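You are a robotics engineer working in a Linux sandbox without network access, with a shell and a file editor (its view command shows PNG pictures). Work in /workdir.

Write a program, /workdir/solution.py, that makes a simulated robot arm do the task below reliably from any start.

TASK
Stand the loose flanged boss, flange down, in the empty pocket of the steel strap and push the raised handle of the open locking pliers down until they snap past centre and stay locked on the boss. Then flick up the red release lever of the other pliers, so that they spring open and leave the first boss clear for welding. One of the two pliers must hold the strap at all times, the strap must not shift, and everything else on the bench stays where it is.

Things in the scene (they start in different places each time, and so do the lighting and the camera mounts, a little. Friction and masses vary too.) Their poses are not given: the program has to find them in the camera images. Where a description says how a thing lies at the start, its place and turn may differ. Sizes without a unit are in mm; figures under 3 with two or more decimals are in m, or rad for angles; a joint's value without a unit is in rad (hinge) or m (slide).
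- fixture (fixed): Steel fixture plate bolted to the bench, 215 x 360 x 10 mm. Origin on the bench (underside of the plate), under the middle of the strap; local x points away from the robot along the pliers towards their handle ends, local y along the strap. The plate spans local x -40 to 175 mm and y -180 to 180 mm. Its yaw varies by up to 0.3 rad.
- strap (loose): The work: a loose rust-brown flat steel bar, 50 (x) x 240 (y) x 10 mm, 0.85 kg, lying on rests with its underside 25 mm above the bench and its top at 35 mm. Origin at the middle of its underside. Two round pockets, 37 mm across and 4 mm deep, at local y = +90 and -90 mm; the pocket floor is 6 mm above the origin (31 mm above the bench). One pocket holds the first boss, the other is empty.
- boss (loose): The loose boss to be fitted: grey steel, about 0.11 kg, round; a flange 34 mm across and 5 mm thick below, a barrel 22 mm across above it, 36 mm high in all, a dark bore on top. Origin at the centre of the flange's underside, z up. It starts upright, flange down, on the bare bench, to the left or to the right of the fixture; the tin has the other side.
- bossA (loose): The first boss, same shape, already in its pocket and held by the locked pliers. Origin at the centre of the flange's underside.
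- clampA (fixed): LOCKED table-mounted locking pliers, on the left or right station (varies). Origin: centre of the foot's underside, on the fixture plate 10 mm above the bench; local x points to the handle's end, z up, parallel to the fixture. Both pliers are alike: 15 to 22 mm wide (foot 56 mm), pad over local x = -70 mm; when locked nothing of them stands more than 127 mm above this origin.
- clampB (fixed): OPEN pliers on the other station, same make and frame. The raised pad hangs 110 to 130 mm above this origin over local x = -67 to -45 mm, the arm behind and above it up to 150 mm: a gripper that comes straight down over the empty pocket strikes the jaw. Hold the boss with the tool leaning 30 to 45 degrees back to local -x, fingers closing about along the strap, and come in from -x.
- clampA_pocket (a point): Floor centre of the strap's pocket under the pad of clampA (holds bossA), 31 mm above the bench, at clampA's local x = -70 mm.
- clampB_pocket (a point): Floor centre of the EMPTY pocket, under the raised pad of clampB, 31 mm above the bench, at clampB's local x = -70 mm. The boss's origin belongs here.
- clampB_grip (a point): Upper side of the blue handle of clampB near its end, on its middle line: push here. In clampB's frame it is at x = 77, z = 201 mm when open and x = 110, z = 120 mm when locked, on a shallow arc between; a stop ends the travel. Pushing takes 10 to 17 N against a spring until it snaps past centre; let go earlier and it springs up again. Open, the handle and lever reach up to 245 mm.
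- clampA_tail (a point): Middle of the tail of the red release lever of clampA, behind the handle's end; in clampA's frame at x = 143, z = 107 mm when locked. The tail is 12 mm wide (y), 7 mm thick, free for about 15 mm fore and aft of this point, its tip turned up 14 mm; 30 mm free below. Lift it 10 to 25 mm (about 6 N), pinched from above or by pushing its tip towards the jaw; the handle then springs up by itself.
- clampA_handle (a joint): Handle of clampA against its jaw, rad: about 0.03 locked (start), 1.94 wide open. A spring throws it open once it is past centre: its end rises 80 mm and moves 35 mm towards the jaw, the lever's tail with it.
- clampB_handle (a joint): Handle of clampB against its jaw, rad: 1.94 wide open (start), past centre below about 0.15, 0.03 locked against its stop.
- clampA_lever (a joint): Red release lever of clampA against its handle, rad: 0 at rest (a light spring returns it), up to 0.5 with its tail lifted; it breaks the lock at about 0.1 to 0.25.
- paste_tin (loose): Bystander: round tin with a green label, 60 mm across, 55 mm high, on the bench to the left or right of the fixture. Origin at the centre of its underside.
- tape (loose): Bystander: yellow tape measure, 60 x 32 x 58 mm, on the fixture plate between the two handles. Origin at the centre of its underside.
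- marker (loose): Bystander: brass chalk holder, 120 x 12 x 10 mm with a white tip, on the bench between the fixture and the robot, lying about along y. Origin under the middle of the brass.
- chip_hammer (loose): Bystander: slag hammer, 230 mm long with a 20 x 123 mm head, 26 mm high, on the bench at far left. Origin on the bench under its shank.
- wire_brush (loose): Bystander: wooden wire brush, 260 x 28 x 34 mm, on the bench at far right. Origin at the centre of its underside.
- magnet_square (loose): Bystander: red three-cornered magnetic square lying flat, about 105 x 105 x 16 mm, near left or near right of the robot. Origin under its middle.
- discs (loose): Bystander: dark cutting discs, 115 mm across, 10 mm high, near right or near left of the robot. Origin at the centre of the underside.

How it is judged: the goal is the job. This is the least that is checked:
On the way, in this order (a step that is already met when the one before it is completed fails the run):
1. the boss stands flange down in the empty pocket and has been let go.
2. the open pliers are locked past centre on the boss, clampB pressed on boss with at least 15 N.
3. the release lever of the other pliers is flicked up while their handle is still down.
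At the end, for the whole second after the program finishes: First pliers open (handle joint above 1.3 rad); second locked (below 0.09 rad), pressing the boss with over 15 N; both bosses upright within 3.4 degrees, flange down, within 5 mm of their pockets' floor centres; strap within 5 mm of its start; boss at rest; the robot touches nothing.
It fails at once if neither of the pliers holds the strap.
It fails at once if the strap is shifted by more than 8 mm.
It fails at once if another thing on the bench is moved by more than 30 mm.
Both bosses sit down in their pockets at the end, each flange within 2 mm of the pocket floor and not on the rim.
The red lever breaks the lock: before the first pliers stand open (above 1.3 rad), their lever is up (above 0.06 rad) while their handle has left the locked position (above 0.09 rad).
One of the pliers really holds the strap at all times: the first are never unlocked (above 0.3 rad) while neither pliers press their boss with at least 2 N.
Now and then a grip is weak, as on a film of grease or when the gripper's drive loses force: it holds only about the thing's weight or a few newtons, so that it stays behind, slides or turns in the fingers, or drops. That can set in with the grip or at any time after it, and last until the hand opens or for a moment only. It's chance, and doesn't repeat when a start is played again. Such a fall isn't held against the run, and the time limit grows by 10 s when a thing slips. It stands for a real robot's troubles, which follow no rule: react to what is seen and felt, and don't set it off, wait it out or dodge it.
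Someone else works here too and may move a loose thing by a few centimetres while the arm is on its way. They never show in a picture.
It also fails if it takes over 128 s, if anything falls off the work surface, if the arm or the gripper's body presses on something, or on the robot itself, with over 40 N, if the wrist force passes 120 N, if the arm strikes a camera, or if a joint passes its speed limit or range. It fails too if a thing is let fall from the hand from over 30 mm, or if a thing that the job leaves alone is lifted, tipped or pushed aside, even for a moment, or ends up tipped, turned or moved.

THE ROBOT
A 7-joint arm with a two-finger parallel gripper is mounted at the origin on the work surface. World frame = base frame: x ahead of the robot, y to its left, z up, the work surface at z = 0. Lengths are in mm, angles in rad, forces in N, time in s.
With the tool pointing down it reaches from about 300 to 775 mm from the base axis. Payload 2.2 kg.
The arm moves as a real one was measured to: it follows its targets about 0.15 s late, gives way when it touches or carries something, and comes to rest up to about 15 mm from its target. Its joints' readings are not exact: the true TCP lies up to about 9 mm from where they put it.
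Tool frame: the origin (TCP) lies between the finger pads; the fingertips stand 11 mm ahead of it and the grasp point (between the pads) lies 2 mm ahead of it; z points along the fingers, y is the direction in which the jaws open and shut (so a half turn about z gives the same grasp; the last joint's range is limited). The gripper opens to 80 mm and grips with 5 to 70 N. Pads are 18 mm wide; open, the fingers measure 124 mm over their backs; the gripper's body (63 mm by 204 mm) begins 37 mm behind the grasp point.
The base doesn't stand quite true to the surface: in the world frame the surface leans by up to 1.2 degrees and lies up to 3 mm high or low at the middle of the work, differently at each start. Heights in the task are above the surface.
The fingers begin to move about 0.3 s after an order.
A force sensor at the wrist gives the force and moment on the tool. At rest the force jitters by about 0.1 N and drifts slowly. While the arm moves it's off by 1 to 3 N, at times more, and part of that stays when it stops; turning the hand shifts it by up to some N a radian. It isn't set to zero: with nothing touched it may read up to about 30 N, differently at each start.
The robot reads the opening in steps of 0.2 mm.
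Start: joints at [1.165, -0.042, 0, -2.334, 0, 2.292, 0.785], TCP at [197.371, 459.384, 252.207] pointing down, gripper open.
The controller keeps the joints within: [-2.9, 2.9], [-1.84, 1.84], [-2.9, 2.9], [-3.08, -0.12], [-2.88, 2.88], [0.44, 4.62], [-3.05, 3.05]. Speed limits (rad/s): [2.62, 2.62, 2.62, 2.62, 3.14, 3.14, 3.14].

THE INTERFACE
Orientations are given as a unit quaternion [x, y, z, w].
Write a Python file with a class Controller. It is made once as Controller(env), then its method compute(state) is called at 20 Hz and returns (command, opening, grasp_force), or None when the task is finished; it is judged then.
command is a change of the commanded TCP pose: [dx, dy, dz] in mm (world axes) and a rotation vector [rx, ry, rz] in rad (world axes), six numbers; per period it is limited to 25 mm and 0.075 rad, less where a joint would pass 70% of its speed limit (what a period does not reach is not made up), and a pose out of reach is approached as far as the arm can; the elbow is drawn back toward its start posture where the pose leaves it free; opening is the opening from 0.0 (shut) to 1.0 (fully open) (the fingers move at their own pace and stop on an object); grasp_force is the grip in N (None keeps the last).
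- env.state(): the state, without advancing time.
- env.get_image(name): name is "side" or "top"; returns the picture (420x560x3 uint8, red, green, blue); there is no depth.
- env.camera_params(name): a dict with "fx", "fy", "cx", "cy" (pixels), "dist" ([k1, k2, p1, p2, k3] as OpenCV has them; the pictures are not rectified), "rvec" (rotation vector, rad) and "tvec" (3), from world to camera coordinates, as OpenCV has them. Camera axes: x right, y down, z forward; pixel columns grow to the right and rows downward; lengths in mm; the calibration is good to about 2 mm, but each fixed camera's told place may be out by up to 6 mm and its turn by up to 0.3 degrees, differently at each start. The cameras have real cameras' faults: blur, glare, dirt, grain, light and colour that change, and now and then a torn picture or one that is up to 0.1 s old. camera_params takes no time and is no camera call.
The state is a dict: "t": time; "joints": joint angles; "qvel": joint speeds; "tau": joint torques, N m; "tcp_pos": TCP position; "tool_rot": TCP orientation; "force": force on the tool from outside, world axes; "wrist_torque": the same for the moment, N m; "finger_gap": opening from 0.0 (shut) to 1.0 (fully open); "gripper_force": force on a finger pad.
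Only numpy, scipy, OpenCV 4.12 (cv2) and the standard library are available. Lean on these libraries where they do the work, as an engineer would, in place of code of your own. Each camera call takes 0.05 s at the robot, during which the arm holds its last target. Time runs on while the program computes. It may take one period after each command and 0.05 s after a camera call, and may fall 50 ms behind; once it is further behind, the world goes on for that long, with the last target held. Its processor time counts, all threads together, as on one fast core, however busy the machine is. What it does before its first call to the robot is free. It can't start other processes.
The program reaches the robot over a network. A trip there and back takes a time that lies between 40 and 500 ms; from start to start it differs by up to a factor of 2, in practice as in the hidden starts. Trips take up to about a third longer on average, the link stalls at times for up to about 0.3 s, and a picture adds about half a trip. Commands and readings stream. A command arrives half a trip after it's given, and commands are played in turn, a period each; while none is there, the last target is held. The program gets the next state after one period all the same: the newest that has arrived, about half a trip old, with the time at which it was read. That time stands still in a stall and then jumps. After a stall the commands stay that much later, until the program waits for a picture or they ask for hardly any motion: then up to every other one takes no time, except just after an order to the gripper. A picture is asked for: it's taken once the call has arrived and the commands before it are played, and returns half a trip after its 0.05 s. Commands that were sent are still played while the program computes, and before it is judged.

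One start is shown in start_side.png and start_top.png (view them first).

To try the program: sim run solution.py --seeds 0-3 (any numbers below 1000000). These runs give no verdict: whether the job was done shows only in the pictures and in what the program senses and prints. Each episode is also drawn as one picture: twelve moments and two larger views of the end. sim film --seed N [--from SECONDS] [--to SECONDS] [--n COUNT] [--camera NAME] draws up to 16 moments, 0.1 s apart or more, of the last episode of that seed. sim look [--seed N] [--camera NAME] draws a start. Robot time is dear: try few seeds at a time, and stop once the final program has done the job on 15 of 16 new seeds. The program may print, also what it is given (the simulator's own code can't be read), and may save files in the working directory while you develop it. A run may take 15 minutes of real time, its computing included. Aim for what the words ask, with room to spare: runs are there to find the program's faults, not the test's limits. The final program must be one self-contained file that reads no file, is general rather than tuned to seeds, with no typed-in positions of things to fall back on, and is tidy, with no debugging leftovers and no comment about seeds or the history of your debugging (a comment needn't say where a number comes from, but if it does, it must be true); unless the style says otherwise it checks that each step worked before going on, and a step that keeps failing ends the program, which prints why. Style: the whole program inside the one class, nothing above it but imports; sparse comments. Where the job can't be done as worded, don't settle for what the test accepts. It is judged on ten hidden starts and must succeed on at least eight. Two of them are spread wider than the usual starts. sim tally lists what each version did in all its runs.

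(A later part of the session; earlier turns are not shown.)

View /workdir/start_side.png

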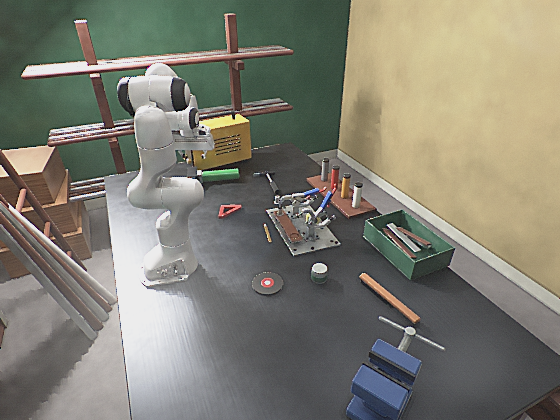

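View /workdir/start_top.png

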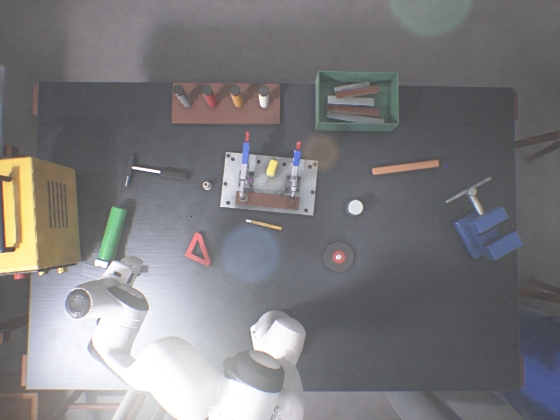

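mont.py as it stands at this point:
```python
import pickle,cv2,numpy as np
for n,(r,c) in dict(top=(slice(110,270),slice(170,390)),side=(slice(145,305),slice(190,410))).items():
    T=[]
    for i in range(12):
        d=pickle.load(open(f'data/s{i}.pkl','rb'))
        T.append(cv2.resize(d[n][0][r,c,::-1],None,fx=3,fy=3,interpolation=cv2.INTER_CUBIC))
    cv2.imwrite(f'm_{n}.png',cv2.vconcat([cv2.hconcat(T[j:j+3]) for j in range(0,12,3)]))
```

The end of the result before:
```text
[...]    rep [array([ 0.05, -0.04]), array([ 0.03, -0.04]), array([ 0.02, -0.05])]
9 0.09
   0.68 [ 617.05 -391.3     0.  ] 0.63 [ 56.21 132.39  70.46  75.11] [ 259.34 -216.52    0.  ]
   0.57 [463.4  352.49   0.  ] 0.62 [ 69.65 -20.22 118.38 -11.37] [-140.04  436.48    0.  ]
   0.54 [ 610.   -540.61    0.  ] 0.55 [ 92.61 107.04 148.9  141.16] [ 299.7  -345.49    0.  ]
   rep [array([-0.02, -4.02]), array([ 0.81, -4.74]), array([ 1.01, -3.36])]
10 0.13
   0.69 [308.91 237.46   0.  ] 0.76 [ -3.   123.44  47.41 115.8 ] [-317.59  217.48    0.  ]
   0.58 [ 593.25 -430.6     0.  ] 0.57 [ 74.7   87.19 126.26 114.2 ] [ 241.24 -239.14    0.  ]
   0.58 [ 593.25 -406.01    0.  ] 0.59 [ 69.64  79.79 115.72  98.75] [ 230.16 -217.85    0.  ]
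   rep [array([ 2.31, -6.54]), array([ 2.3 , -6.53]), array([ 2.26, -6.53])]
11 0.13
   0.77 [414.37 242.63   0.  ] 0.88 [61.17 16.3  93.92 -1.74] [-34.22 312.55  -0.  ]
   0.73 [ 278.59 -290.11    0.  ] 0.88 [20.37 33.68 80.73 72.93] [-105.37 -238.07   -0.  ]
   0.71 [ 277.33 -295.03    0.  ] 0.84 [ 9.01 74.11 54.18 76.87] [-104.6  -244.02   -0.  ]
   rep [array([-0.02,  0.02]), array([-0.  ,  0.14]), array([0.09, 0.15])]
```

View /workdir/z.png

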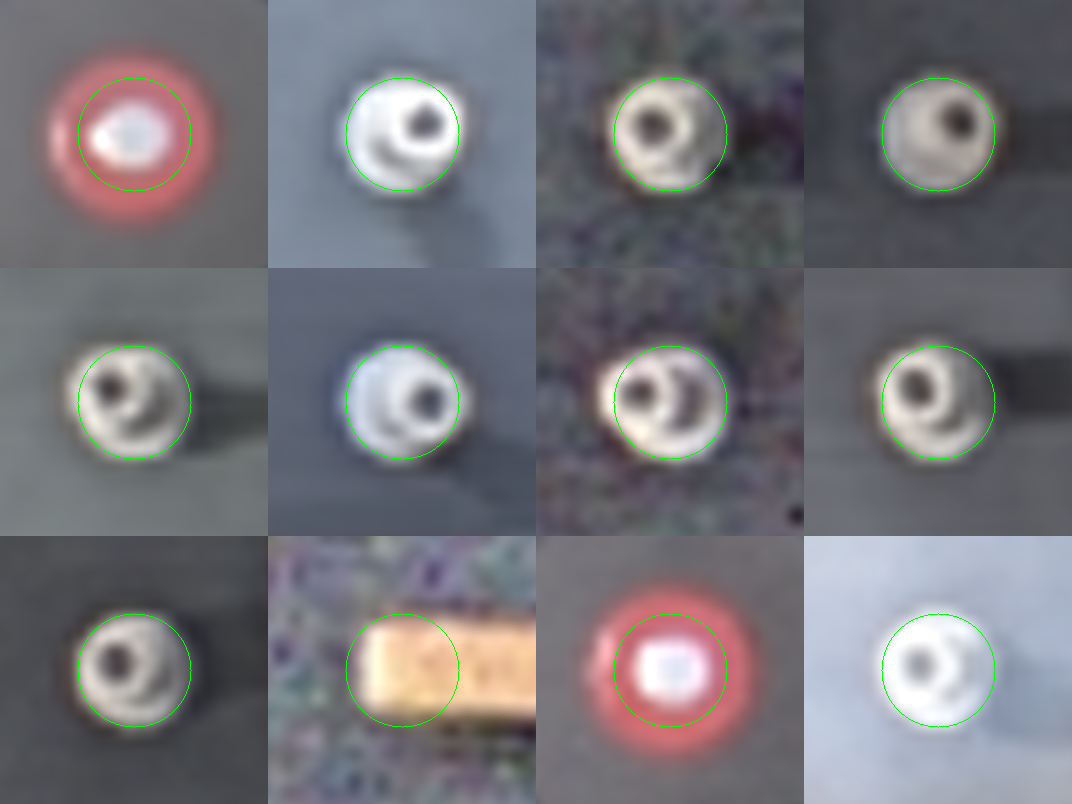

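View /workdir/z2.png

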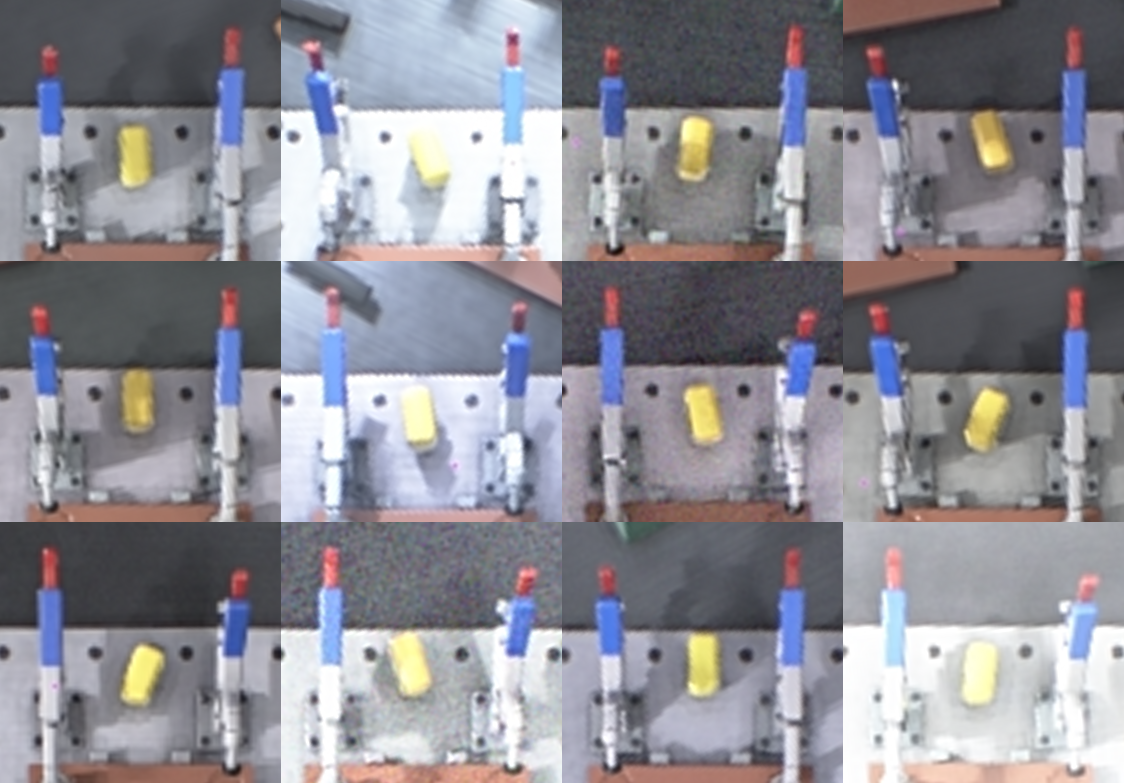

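```bash
cd /workdir; cat > solution.py <<'E'
import cv2
import numpy as np
from scipy.optimize import least_squares
from scipy.spatial.transform import Rotation


class Controller:
    """Seats the boss, locks the open pliers on it and releases the other pliers.

    The steps are generators that yield once per control period. The top camera
    gives the layout; touch ties it to the arm's own coordinates.
    """

    DT = 0.05
    UP = np.array([0.0, 0.0, 1.0])
    GREY = np.float32([0.3, 0.59, 0.11])
    LEAN = 0.63
    TIP = 0.26
    GRIP_HEIGHT = 24.0

    class Failure(Exception):
        pass

    def __init__(self, env):
        cv2.setNumThreads(1)
        self.env = env
        c = env.camera_params("top")
        self.K = np.array([[c["fx"], 0, c["cx"]], [0, c["fy"], c["cy"]], [0, 0, 1.0]])
        self.dist = np.array(c["dist"], float)
        self.view = Rotation.from_rotvec(np.array(c["rvec"], float)).as_matrix()
        self.tvec = np.array(c["tvec"], float)
        self.eye = -self.view.T @ self.tvec
        self.opening, self.grip = 80.0, 20.0
        self.history = []
        self.steps = self.run()

    def compute(self, state):
        self.t = state["t"]
        self.pos = np.array(state["tcp_pos"], float)
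        self.rot = Rotation.from_quat(state["tool_rot"])
        self.gap = 80.0 * state["finger_gap"]
        self.pad_force = state["gripper_force"]
        if not self.history:
            self.target, self.target_rot = self.pos.copy(), self.rot
            self.sent, self.sent_rot = self.pos.copy(), self.rot
            self.zero = np.array(state["force"], float)
        self.history = self.history[-19:] + [np.r_[self.pos, state["force"], self.gap, self.t]]
        self.force = self.recent(3)[:, 3:6].mean(0) - self.zero
        try:
            next(self.steps)
        except StopIteration:
            return None
        shift = self.limit(self.target - self.sent, 24.0)
        turn = self.limit((self.target_rot * self.sent_rot.inv()).as_rotvec(), 0.074)
        self.sent = self.sent + shift
        self.sent_rot = Rotation.from_rotvec(turn) * self.sent_rot
        return np.r_[shift, turn], self.opening / 80.0, self.grip

    # Geometry

    @staticmethod
    def limit(vector, size):
        return vector * min(1.0, size / max(np.linalg.norm(vector), 1e-9))

    @staticmethod
    def turned(yaw, vector):
        return Rotation.from_euler("z", yaw).apply(vector)

    @staticmethod
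    def tool(yaw, lean=0.0):
        """Fingers closing across the heading yaw, the hand leaning back from it."""
        return Rotation.from_euler("xyz", [np.pi, -lean, yaw])

    def along(self, x, y, z):
        return self.turned(self.yaw, [x, y, z])

    def local(self, vector):
        return self.turned(-self.yaw, vector)

    def pocket(self):
        return self.origin + self.offset + self.along(0, 90 * self.side, 31)

    def handle_point(self, side, openness, beyond=(0.0, 0.0)):
        """A point carried by a handle, given from its grip point; openness runs from 0 to 1."""
        bulge = 4 * openness * (1 - openness)
        x, z, _ = self.turned(0.87 * openness, [*beyond, 0])
        x += 110 - 33 * openness + 6 * bulge
        z += 120 + 81 * openness + 2.5 * bulge
        return self.origin + self.offset + self.along(70 + x, 90 * side, 10 + z)

    # Vision

    def look(self, count=1):
        return np.median([np.float32(self.env.get_image("top")) for _ in range(count)], axis=0)

    @staticmethod
    def tint(image, channel):
        return 1.5 * image[..., channel] - 0.5 * image.sum(axis=-1)

    def rectify(self, image, origin, yaw, xs, ys, step):
        """Resample a level patch: rows run along its x, columns along its y."""
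        axes = self.view @ Rotation.from_euler("z", yaw).as_matrix()
        corner = self.view @ origin + self.tvec + axes @ [xs[0], ys[0], 0]
        to_camera = np.c_[axes[:, 1] * step, axes[:, 0] * step, corner]
        size = round((ys[1] - ys[0]) / step) + 1, round((xs[1] - xs[0]) / step) + 1
        u, v = cv2.initUndistortRectifyMap(
            self.K, self.dist, np.linalg.inv(to_camera), np.eye(3), size, cv2.CV_32FC1)
        return cv2.remap(image, u, v, cv2.INTER_CUBIC, borderMode=cv2.BORDER_REPLICATE)

    def find_fixture(self, image):
        """Best match of a brown strap, two blue handles and a bright plate: score, origin, yaw."""
        red, blue = self.tint(image, 0), self.tint(image, 2)
        features = np.dstack([np.clip(red - cv2.blur(red, (61, 61)), -5, 25),
                              np.clip(blue - cv2.blur(blue, (31, 31)), 0, 40),
                              image @ self.GREY])
        centre, step, best = np.array([500.0, 0, 25]), 5, (-np.inf,)

        def mean(channel, x0, x1, y0, y1):
            a, b = (x0 + 60) // step, (x1 + 60) // step
            c, d = (y0 + 200) // step, (y1 + 200) // step
            rows = sums[b:b + 105, :, channel] - sums[a:a + 105, :, channel]
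            return (rows[:, d:d + 129] - rows[:, c:c + 129]) / ((b - a) * (d - c))

        for yaw in np.arange(-0.88, 0.89, 0.04):
            sums = cv2.integral(self.rectify(features, centre, yaw, (-320, 490), (-520, 520), step))
            strap = mean(0, -25, 25, -120, 120) - np.maximum(
                mean(0, -55, -30, -120, 120), mean(0, 30, 55, -120, 120))
            handles = np.minimum(mean(1, 130, 230, 70, 130), mean(1, 130, 230, -130, -70))
            rim = (mean(2, -35, 170, 160, 180) - mean(2, -35, 170, 180, 200)
                   + mean(2, -35, 170, -180, -160) - mean(2, -35, 170, -200, -180))
            score = strap + 3 * np.minimum(handles, 4) + 10 * np.tanh(rim / 120)
            _, top, _, (j, i) = cv2.minMaxLoc(score)
            if top > best[0]:
                best = top, centre + self.turned(yaw, [i * step - 262.5, j * step - 322.5, -25]), yaw
        return best

    def fit_plate(self, grey, origin, yaw):
        """Refine the fixture's pose on the unobstructed stretches of the plate's edges."""
        ends = [*range(-170, -130, 10), *range(130, 170, 10)]
        edges = [(0, -40, ends), (0, 175, ends + [*range(-50, 50, 10)]),
                 (1, -180, range(-30, 165, 10)), (1, 180, range(-30, 165, 10))]
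        for reach in (14, 7, 5):
            patch = self.rectify(grey, origin + 10 * self.UP, yaw, (-200, 200), (-200, 200), 1)
            rows, shifts = [], []
            for axis, at, starts in edges:
                band = (patch.T if axis else patch)[196 + at - reach:205 + at + reach]
                for start in starts:
                    slope = -np.sign(at) * np.gradient(band[:, 200 + start:211 + start].mean(1))
                    k = slope[4:-4].argmax()
                    weight = np.maximum(slope[k:k + 9] - 0.3 * slope[k + 4], 1e-6)
                    shifts.append(k - reach + np.average(np.arange(-4, 5), weights=weight))
                    rows.append([0, 1, start + 5, at] if axis else [1, 0, -start - 5, at])
            rows = np.array(rows, float)
            fit = least_squares(lambda p: rows @ p - shifts, np.zeros(4), lambda p: rows.copy(),
                                loss="soft_l1", f_scale=0.5, x_scale=[1, 1, 0.01, 0.01])
            origin, yaw = origin + self.turned(yaw, [*fit.x[:2], 0]), yaw + fit.x[2]
        return origin, yaw, np.median(np.abs(fit.fun))

    def boss_parts(self, x, y, place):
        """Soft masks of flange, barrel, top face and bore, seen in the plane of the flange's top."""
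        slant = (place - self.eye)[:2] / (self.eye - place)[2]

        def disc(height, radius):
            r = np.hypot(x - slant[0] * height, y - slant[1] * height)
            return 0.5 - 0.5 * np.tanh((r - radius) / 2.4)

        top, bore = disc(31, 11), disc(31, 6)
        barrel = np.max([disc(0, 11), disc(10, 11), disc(20, 11), top], axis=0)
        return np.stack([disc(0, 17) * (1 - barrel), barrel - top, top - bore, bore], axis=-1)

    def fit_boss(self, grey, guess):
        """Fit an upright boss near the guess: quality from 0 to 1, and place."""
        patch = self.rectify(grey, guess + 5 * self.UP, 0, (-26, 26), (-26, 26), 2)
        x, y = np.mgrid[-26:27:2, -26:27:2]
        inside = np.hypot(x, y) < 25
        x, y, seen = x[inside], y[inside], patch[inside]
        ground = np.c_[np.ones_like(x), x, y]

        def explain(shift):
            parts = np.c_[self.boss_parts(x - shift[0], y - shift[1], guess), ground]
            shades = np.linalg.solve(parts.T @ parts + np.diag([0.01, 0.3, 0.01, 0.01, 0, 0, 0]),
                                     parts.T @ seen)
            return parts @ shades - seen, shades

        fit = least_squares(lambda p: explain(p)[0], [0.0, 0.0], xtol=1e-3, ftol=1e-4, max_nfev=10)
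        misfit, (flange, _, top, bore, *_) = explain(fit.x)
        relief = seen - ground @ np.linalg.lstsq(ground, seen, rcond=None)[0]
        plausible = top > 12 and bore < 0.55 * top and flange > 0.1 * top
        return plausible * (1 - misfit @ misfit / (relief @ relief + 1)), guess + [*fit.x, 0]

    def find_boss(self, image, centre, reach):
        """Best upright boss on the level of centre, within reach (x, y) of it: quality, place."""
        grey, peaks = image @ self.GREY, []
        x, y = np.mgrid[-24:25:2, -24:25:2]

        def detail(patch):
            return patch - cv2.GaussianBlur(patch, (0, 0), 4)

        for left in range(-reach[1], reach[1], 100):
            right = min(left + 100, reach[1])
            strip = self.rectify(grey, centre + 5 * self.UP, 0, (-reach[0] - 24, reach[0] + 24),
                                 (left - 24, right + 24), 2)
            model = self.boss_parts(x, y, centre + [0, (left + right) / 2, 0]) @ [0.65, 0.1, 1, 0]
            score = cv2.matchTemplate(detail(strip), detail(np.float32(model)), cv2.TM_CCOEFF_NORMED)
            for i, j in np.argwhere((score > 0.4) & (score == cv2.dilate(score, np.ones((11, 11))))):
                peaks.append((score[i, j], centre + [2 * i - reach[0], left + 2 * j, 0]))
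        fits = []
        for match, place in sorted(peaks, key=lambda peak: -peak[0])[:6]:
            quality, place = self.fit_boss(grey, place)
            fits.append((np.sqrt(max(match * quality, 0)), place))
        return max(fits, key=lambda fit: fit[0], default=(0.0, centre))

    def clear_heading(self, image, boss):
        """Heading at which the open fingers, also a quarter turn on, stand over bare bench."""
        patch = cv2.GaussianBlur(self.rectify(image, boss, 0, (-70, 70), (-70, 70), 2), (0, 0), 1.5)
        clutter = np.clip((patch - np.median(patch, axis=(0, 1))).max(axis=-1) - 20, 0, 20)
        x, y = np.mgrid[-70:71:2, -70:71:2]
        radius, angle = np.hypot(x, y), np.arctan2(y, x)
        clutter *= (radius > 32) * np.clip(70 - radius, 0, None)
        natural = np.arctan2(boss[1], boss[0])
        return min(natural + np.linspace(-0.75, 0.75, 11), key=lambda heading: (
            np.mean(clutter * np.cos(2 * (angle - heading)) ** 2) + 0.1 * abs(heading - natural)))

    def pocket_brown(self, image, side):
        """Brownness of a pocket as a share of the strap's: near 1 when it is empty."""
        strap = self.rectify(self.tint(image, 0), self.origin + 35 * self.UP, self.yaw,
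                             (-12, 4), (-160, 160), 2).mean(0)
        plate, middle = strap[80 + 75 * side], 80 + 45 * side
        return (strap[middle - 4:middle + 5].mean() - plate) / max(np.median(strap[50:110]) - plate, 1)

    def handle_length(self, image, side):
        """Length of a blue handle from above; a raised one is foreshortened."""
        blue = self.rectify(self.tint(image, 2), self.origin + self.along(0, 90 * side, 125),
                            self.yaw, (90, 240), (-40, 40), 1)
        blue = cv2.blur(blue, (11, 3))
        profile = blue.max(1) - np.median(blue)
        return int(np.sum(profile > 0.5 * np.percentile(profile, 85)))

    # Motion

    def recent(self, count):
        return np.array(self.history[-count:])

    def tare(self):
        self.zero = self.recent(5)[:, 3:6].mean(0)
        self.force = np.zeros(3)

    def wait(self, seconds):
        for _ in range(round(seconds / self.DT)):
            yield

    def rest(self):
        """Wait until the orders given so far show in the readings and the arm stands still."""
        yield from self.wait(self.lag)
        for _ in range(20):
            span = np.ptp(self.recent(4), axis=0)
            if span[:3].max() < 0.4 and span[7] > 0.09:
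                return
            yield

    def move(self, goal, rot=None, speed=250.0, guard=None):
        """Move the target smoothly; false if stopped by a force above the guard."""
        start, start_rot = self.target.copy(), self.target_rot
        turn = np.zeros(3) if rot is None else (rot * start_rot.inv()).as_rotvec()
        length = np.linalg.norm(goal - start)
        seconds = max(length / speed, np.sqrt(length / 300), np.linalg.norm(turn) / 0.92, 0.1)
        for phase in np.linspace(0, np.pi, int(seconds / self.DT) + 2)[1:]:
            share = (1 - np.cos(phase)) / 2
            self.target = start + share * (goal - start)
            self.target_rot = Rotation.from_rotvec(share * turn) * start_rot
            yield
            if guard and np.linalg.norm(self.force) > guard:
                self.target = self.pos.copy()
                return False
        return True

    def settle(self, goal, rot, tolerance=1.5, tries=2):
        """Take out what friction and load leave between the arm and its goal."""
        yield from self.rest()
        for _ in range(tries):
            error, twist = goal - self.pos, rot * self.rot.inv()
            if np.abs(error).max() < tolerance and twist.magnitude() < 0.03:
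                return
            yield from self.move(self.target + self.limit(error, 40), twist * self.target_rot)
            yield from self.rest()

    def touch_down(self, over, lowest, speed, force=3.0):
        """Descend over a point until something is felt; false if nothing is, down to the lowest."""
        for _ in range(int((self.pos[2] - lowest + 30) / speed / self.DT)):
            if self.force[2] > force or self.pos[2] < lowest:
                break
            self.target = self.target + self.DT * np.r_[0.8 * (over - self.pos)[:2], -speed]
            yield
        self.target = self.target + speed * (self.lag - 0.1) * self.UP
        return self.force[2] > force

    def close(self, force):
        self.opening, self.grip = 0.0, force
        start = self.gap
        for _ in range(50):
            yield
            span = np.ptp(self.recent(4), axis=0)
            if self.gap < start - 2 and span[6] < 0.3 and span[7] > 0.09:
                return

    def release(self, width):
        self.opening = width
        enough = min(self.gap + 8, width - 1)
        for _ in range(50):
            yield
            if self.gap > enough:
                return

    # The job

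    def survey(self):
        for _ in range(3):
            start = self.env.state()["t"]
            image = self.look(3)
            self.lag = np.clip((self.env.state()["t"] - start) / 4.5 + 0.22, 0.3, 1.0)
            score, origin, yaw = self.find_fixture(image)
            self.origin, self.yaw, misfit = self.fit_plate(image @ self.GREY, origin, yaw)
            emptier = self.pocket_brown(image, 1) - self.pocket_brown(image, -1)
            self.side = 1 if emptier > 0 else -1
            self.note("survey", self.origin, self.yaw, score, misfit, emptier, self.lag)
            yield
            if score > 25 and misfit < 1.5 and abs(emptier) > 0.25:
                return image
        raise self.Failure("the fixture is not recognised in the pictures")

    def locate_boss(self, image):
        for _ in range(2):
            quality, place = self.find_boss(image, np.array([500.0, 0, 0]), (250, 550))
            self.note("boss", quality, place)
            if quality > 0.62:
                return place
            image = self.look(3)
        raise self.Failure("no upright boss is seen on the bench")

    def centre_boss(self, seen):
        """Squeeze the boss from two sides; its place in the arm's coordinates, or None."""
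        natural = np.arctan2(seen[1], seen[0])
        lookout = seen + [-140, 40 * np.sign(seen[1]), 150]
        if lookout[1] * self.pos[1] < 0:
            yield from self.move(np.array([340, 0.5 * lookout[1], 310]), self.tool(natural + 1.2), 330)
        yield from self.move(lookout, self.tool(natural + 1.2))
        image = self.look()
        seen = self.locate_boss(image)
        heading = self.clear_heading(image, seen)
        place = seen + self.offset
        self.opening = 70.0
        rot = self.tool(heading + np.pi / 2)
        yield from self.move(place + 70 * self.UP, rot)
        yield from self.settle(place + 70 * self.UP, rot, 6)
        self.tare()
        if (yield from self.touch_down(place, place[2] + 45, 25, 5)):
            return None
        if not (yield from self.touch_down(place, place[2] - 15, 18)) or self.pos[2] > place[2] + 33:
            return None
        bench = self.pos[2] - 11
        self.note("bench", bench, heading - natural)
        level = np.r_[place[:2], bench + 23]
        normals, distances = [], []
        for turn in (np.pi / 2, 0, np.pi / 2):
            yield from self.move(np.r_[self.target[:2], level[2] + 2])
            yield from self.move(level + 2 * self.UP, self.tool(heading + turn))
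            yield from self.close(15)
            self.note("squeeze", self.gap, self.pos - level, self.force)
            if 20.8 < self.gap < 23.5:
                normals.append(self.rot.apply([0, 1, 0])[:2])
                distances.append(normals[-1] @ self.pos[:2])
            elif not turn:
                return None
            yield from self.release(64)
            if len(normals) == 2:
                return np.r_[np.linalg.solve(normals, distances), bench]
        return None

    def grasp(self, place, heading):
        rot = self.tool(heading, self.LEAN)
        goal = place + self.GRIP_HEIGHT * self.UP - rot.apply([0, 0, 2])
        yield from self.move(goal + 3 * self.UP, rot, 120)
        yield from self.settle(goal, rot, 2.0)
        self.tare()
        yield from self.close(60)
        self.in_hand = self.rot.inv().apply(place - self.pos) * [1, 0, 1]
        self.axis_in_hand = self.rot.inv().apply(self.UP) * [1, 0, 1]
        self.note("grasp", self.gap, self.pad_force, self.turned(-heading, self.pos - goal), self.force)
        return self.holding()

    def holding(self):
        return 20 < self.gap < 24

    def boss_base(self):
        return self.pos + self.rot.apply(self.in_hand)

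    def boss_lowest(self):
        axis = self.rot.apply(self.axis_in_hand)
        return self.boss_base()[2] - 17 * np.hypot(*axis[:2])

    def pick(self, seen):
        place = yield from self.centre_boss(seen)
        if place is None:
            return False
        across = self.local(place - self.origin)[1]
        heading = (self.yaw + np.arctan2(place[1], place[0])) / 2
        if abs(across) < 280:
            heading = self.yaw - 0.2 * np.sign(across)
        yield from self.move(self.target + 30 * self.UP)
        yield from self.move(place + self.turned(heading, [-65, 0, 75]), self.tool(heading, self.LEAN))
        yield from self.wait(0.25)
        quality, seen = self.find_boss(self.look(), place, (30, 30))
        self.note("offset", quality, place - seen)
        if quality < 0.6 or np.linalg.norm(place - seen) > 25:
            return False
        self.offset = place - seen
        return (yield from self.grasp(place, heading))

    def carry(self):
        rot = self.tool(self.yaw, self.LEAN)
        start = self.local(self.pos - self.origin - self.offset)
        base = self.origin + self.offset
        yield from self.move(self.target + 40 * self.UP)
        if start[1] * self.side < 0 and start[0] > -70:
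            yield from self.move(base + self.along(-70, start[1], 66), rot, 180)
        yield from self.move(base + self.along(-70, 90 * self.side, 72), rot, 180)
        return self.holding()

    def bear(self, load, drag=0.0):
        """One period of pressing the boss down while yielding along the strap."""
        _, sideways, upward = self.local(self.force)
        sideways -= np.clip(sideways, -0.4, 0.4)
        self.target = self.target + self.DT * self.along(
            drag, np.clip(0.6 * sideways, -3, 3), np.clip(0.7 * (upward - load), -5, 5))
        yield

    def seat(self):
        rot = self.tool(self.yaw, self.LEAN + self.TIP)
        hang = rot.apply(self.in_hand)
        over = self.pocket() + self.along(8, -36 * self.side, 24) - hang
        yield from self.move(over + self.along(-25, 0, 5), rot)
        yield from self.move(over, rot)
        yield from self.rest()
        self.tare()
        if not (yield from self.touch_down(over, over[2] - 35, 10)):
            return False
        top = self.boss_lowest()
        self.offset[2] = top - 35
        self.note("strap top", top)
        over = self.pocket() + self.along(8, 0, 12) - hang
        yield from self.move(self.target + 14 * self.UP)
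        yield from self.move(self.target + self.along(0, 36 * self.side, 0))
        yield from self.rest()
        self.tare()
        if not (yield from self.touch_down(over, over[2] - 15, 7, 2.0)):
            return False
        self.note("landed", self.local(self.boss_base() - self.pocket()), self.boss_lowest() - top)
        for _ in range(20):
            yield from self.bear(6)
        for _ in range(160):
            yield from self.bear(6, -5)
            pull, _, load = self.local(self.force)
            if pull > 2.5 + 0.6 * load or self.local(self.boss_base() - self.pocket())[0] < -9:
                break
        self.note("wall", self.local(self.boss_base() - self.pocket()), self.boss_lowest() - top, self.local(self.force))
        self.target = self.target + self.along(5 * self.lag + 2, 0, 0)
        step = Rotation.from_rotvec(self.along(0, (self.TIP + 0.02) / 30, 0))
        arm = self.pos - self.boss_base() + self.along(16.5, 0, 4.4)
        for _ in range(30):
            self.target = self.target + step.apply(arm) - arm
            self.target_rot, arm = step * self.target_rot, step.apply(arm)
            yield from self.bear(6)
        for _ in range(20):
            yield from self.bear(6)
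        error = self.local(self.boss_base() - self.pocket())
        self.note("level", error, self.local(self.rot.apply(self.axis_in_hand)), self.local(self.force))
        if error[2] < 1.3:
            self.offset += self.along(error[0], error[1], 0)
        return error[2] < 1.3

    def let_go(self):
        self.target = self.target + 3 * self.UP
        yield from self.release(50)
        yield from self.move(self.pocket() + self.along(-85, 0, 70))
        yield from self.wait(0.25)

    def lock(self):
        self.opening, self.grip = 0.0, 40.0
        rot = self.tool(self.yaw, 0.55)
        tip = rot.apply([-6, 0, 11])
        start = self.handle_point(self.side, 1) - tip + self.along(-14, 0, 14)
        yield from self.move(np.r_[self.target[:2], start[2]], rot)
        yield from self.move(start, rot)
        yield from self.settle(start, rot, 4)
        self.tare()
        bias = self.along(0, self.local(self.target - self.pos)[1], 0) - tip
        yield from self.move(self.handle_point(self.side, 1) + bias, speed=40)
        for openness in np.linspace(1, 0, 50):
            self.target = self.handle_point(self.side, openness) + bias
            yield
        stop = self.handle_point(self.side, 0) - tip
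        for _ in range(70):
            self.target = self.target - 12 * self.DT * self.UP
            yield
            if self.force[2] > 24:
                break
        self.note("pushed", self.local(self.pos - stop), self.local(self.force))
        yield from self.move(self.pos + self.along(-10, 0, 25))
        yield from self.move(start + self.along(-40, 0, 20))
        yield from self.move(self.pocket() + self.along(-60, -60 * self.side, 220))
        yield from self.wait(0.25)

    def unlock(self):
        side, tail = -self.side, (33.0, -13.0)
        rot = self.tool(self.yaw, 0.25)
        self.opening = 45.0
        goal = self.handle_point(side, 0, tail) + self.along(0, 0, 2)
        yield from self.move(goal + 50 * self.UP, rot)
        yield from self.settle(goal + 50 * self.UP, rot, 6)
        yield from self.move(self.target - 50 * self.UP, rot, 80)
        yield from self.settle(goal, rot, 2.5)
        self.tare()
        yield from self.close(25)
        self.note("pinch", self.gap, self.local(self.pos - goal), self.local(self.force))
        start = self.target.copy()
        for openness in np.linspace(0, 0.9, 90):
            self.target = start + self.handle_point(side, openness, tail) - self.handle_point(side, 0, tail)
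            self.target_rot = self.tool(self.yaw, 0.25 + 0.4 * openness)
            yield
        yield from self.release(60)
        yield from self.move(self.target + self.along(-40, 0, 60))
        yield from self.move(self.target + self.along(-190, 0, 0))
        yield from self.rest()

    def run(self):
        self.offset = np.zeros(3)
        try:
            image = yield from self.survey()
            if not (yield from self.pick(self.locate_boss(image))):
                raise self.Failure("pick")
            if not (yield from self.carry()):
                raise self.Failure("carry")
            seated = yield from self.seat()
            yield from self.let_go()
            image = self.look()
            self.note("placed", self.pocket_brown(image, self.side))
            if not seated:
                raise self.Failure("seat")
            yield from self.lock()
            image = self.look()
            self.note("len", self.handle_length(image, self.side), self.handle_length(image, -self.side))
            if self.handle_length(image, self.side) < 68:
                raise self.Failure("lock")
            yield from self.unlock()
            image = self.look()
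            self.note("len", self.handle_length(image, self.side), self.handle_length(image, -self.side))
        except self.Failure as failure:
            print(f"Stopped: {failure}")
E
cat > wrap.txt <<'E'


import pickle
_Base=Controller
class Controller(_Base):
    def __init__(s,env):
        s.L=[];s.N=[];s.I=[];super().__init__(env)
    def note(s,*a):
        s.N.append((s.t,a));print('%.1f'%s.t,*[x if isinstance(x,str) else np.round(x,2) for x in a])
    def look(s,count=1):
        im=super().look(count);s.I.append((s.t,im.astype('u1')));return im
    def compute(s,st):
        np.set_printoptions(suppress=True)
        r=super().compute(st);s.L.append((st,s.sent,s.sent_rot.as_quat(),s.opening))
        if r is None or (s.t>126 and len(s.L)%40==0):
            k='%.2f'%s.tvec[0];print('key',k)
            pickle.dump(dict(L=s.L,N=s.N,I=s.I,cam=s.env.camera_params('top'),side_cam=s.env.camera_params('side'),side_im=s.env.get_image('side') if r is None else None,**{n:getattr(s,n,None) for n in('origin','yaw','side','offset','in_hand','axis_in_hand')}),open('/workdir/data/r_%s.pkl'%k,'wb'))
        return r
E
cat > go.sh <<'E'
cat ${2:-dev_src.py} wrap.txt $3 > dev.py; sim run dev.py --seeds $1 > out.txt; grep -v -e 'printed:' -e drawn -e ' key ' out.txt | sed 's/(forces smoothed.*limit)//'
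awk '/^seed [0-9]+:/{s=$2;sub(":","",s)} $1=="key"{system("test -f data/r_"$2".pkl && mv data/r_"$2".pkl data/run"s".pkl")}' out.txt
E
mv solution.py dev_src.py
cat > tv.py <<'E'
import pickle,numpy as np,time
from dev_src import Controller
np.set_printoptions(precision=2,suppress=True)
class E:
    def __init__(s,c): s.c=c
    def camera_params(s,n): return s.c
if __name__=='__main__':
  for i in range(12):
    d=pickle.load(open(f'data/s{i}.pkl','rb'));c=Controller(E(d['cam']['top']));im=np.float32(d['top'][0]);t=time.process_time()
    s,o,y=c.find_fixture(im);c.origin,c.yaw,m=c.fit_plate(im@c.GREY,o,y);t1=time.process_time()
    q,p=c.find_boss(im,np.array([500.,0,0]),(250,550));t2=time.process_time()
    q2,_=c.find_boss(im,np.array([500.,-np.sign(p[1])*200,0]),(250,350))
    print(i,c.origin,np.array([c.yaw,s,m]),np.array([q,q2]),p,np.array([c.pocket_brown(im,1),c.pocket_brown(im,-1)]),c.handle_length(im,1),c.handle_length(im,-1),np.array([c.clear_heading(im,p)-np.arctan2(p[1],p[0]),t1-t,t2-t1]))
E
python3 tv.py
```

```text
0 [ 435.22 -115.23    0.  ] [-0.38 46.2   0.15] [0.8  0.37] [379.96 368.15   0.  ] [0.83 0.2 ] 55 75 [0.3  1.68 0.1 ]
1 [453.07 157.26   0.  ] [ 0.4  48.25  0.24] [0.89 0.37] [ 513.12 -265.54    0.  ] [ 1.06 -0.02] 61 71 [0.   0.79 0.07]
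2 [478.54 -40.91   0.  ] [ 0.13 47.94  0.42] [0.9  0.39] [460.29 229.11   0.  ] [1.01 0.11] 58 76 [0.   0.2  0.07]
3 [509.97  49.37   0.  ] [-0.18 47.57  0.38] [0.9  0.46] [ 511.07 -252.65    0.  ] [0.95 0.09] 57 76 [0.   0.2  0.11]
4 [467.88 -39.56   0.  ] [-0.22 47.84  0.26] [0.87 0.37] [532.24 310.04   0.  ] [0.97 0.17] 57 75 [0.   0.15 0.06]
5 [501.2  103.56   0.  ] [ 0.44 46.56  0.34] [0.86 0.36] [ 386.43 -312.75    0.  ] [0.05 1.05] 73 63 [-0.15  0.18  0.07]
6 [462.64 -89.37   0.  ] [-0.15 46.41  0.3 ] [0.92 0.37] [484.21 374.59   0.  ] [0.19 1.  ] 75 53 [0.   0.33 0.09]
7 [504.85  14.3    0.  ] [-0.22 48.3   0.25] [0.87 0.  ] [502.58 249.98   0.  ] [0.96 0.12] 58 76 [0.6  0.41 0.06]
8 [475.38   6.     0.  ] [ 0.01 48.34  0.33] [0.93 0.  ] [455.09 235.05   0.  ] [0.17 0.94] 75 54 [0.45 0.15 0.07]
9 [ 448.04 -104.11    0.  ] [-0.35 49.04  0.36] [0.66 0.44] [463.4  352.45   0.  ] [0.09 1.08] 75 57 [0.75 0.24 0.08]
10 [490.4  -96.53   0.  ] [-0.48 47.89  0.17] [0.72 0.38] [552.84 410.37   0.  ] [0.99 0.24] 56 75 [-0.75  0.2   0.08]
11 [408.56 -71.44   0.  ] [-0.13 48.01  0.53] [0.86 0.48] [414.42 242.59   0.  ] [0.1 1.1] 75 55 [-0.75  0.15  0.06]
```

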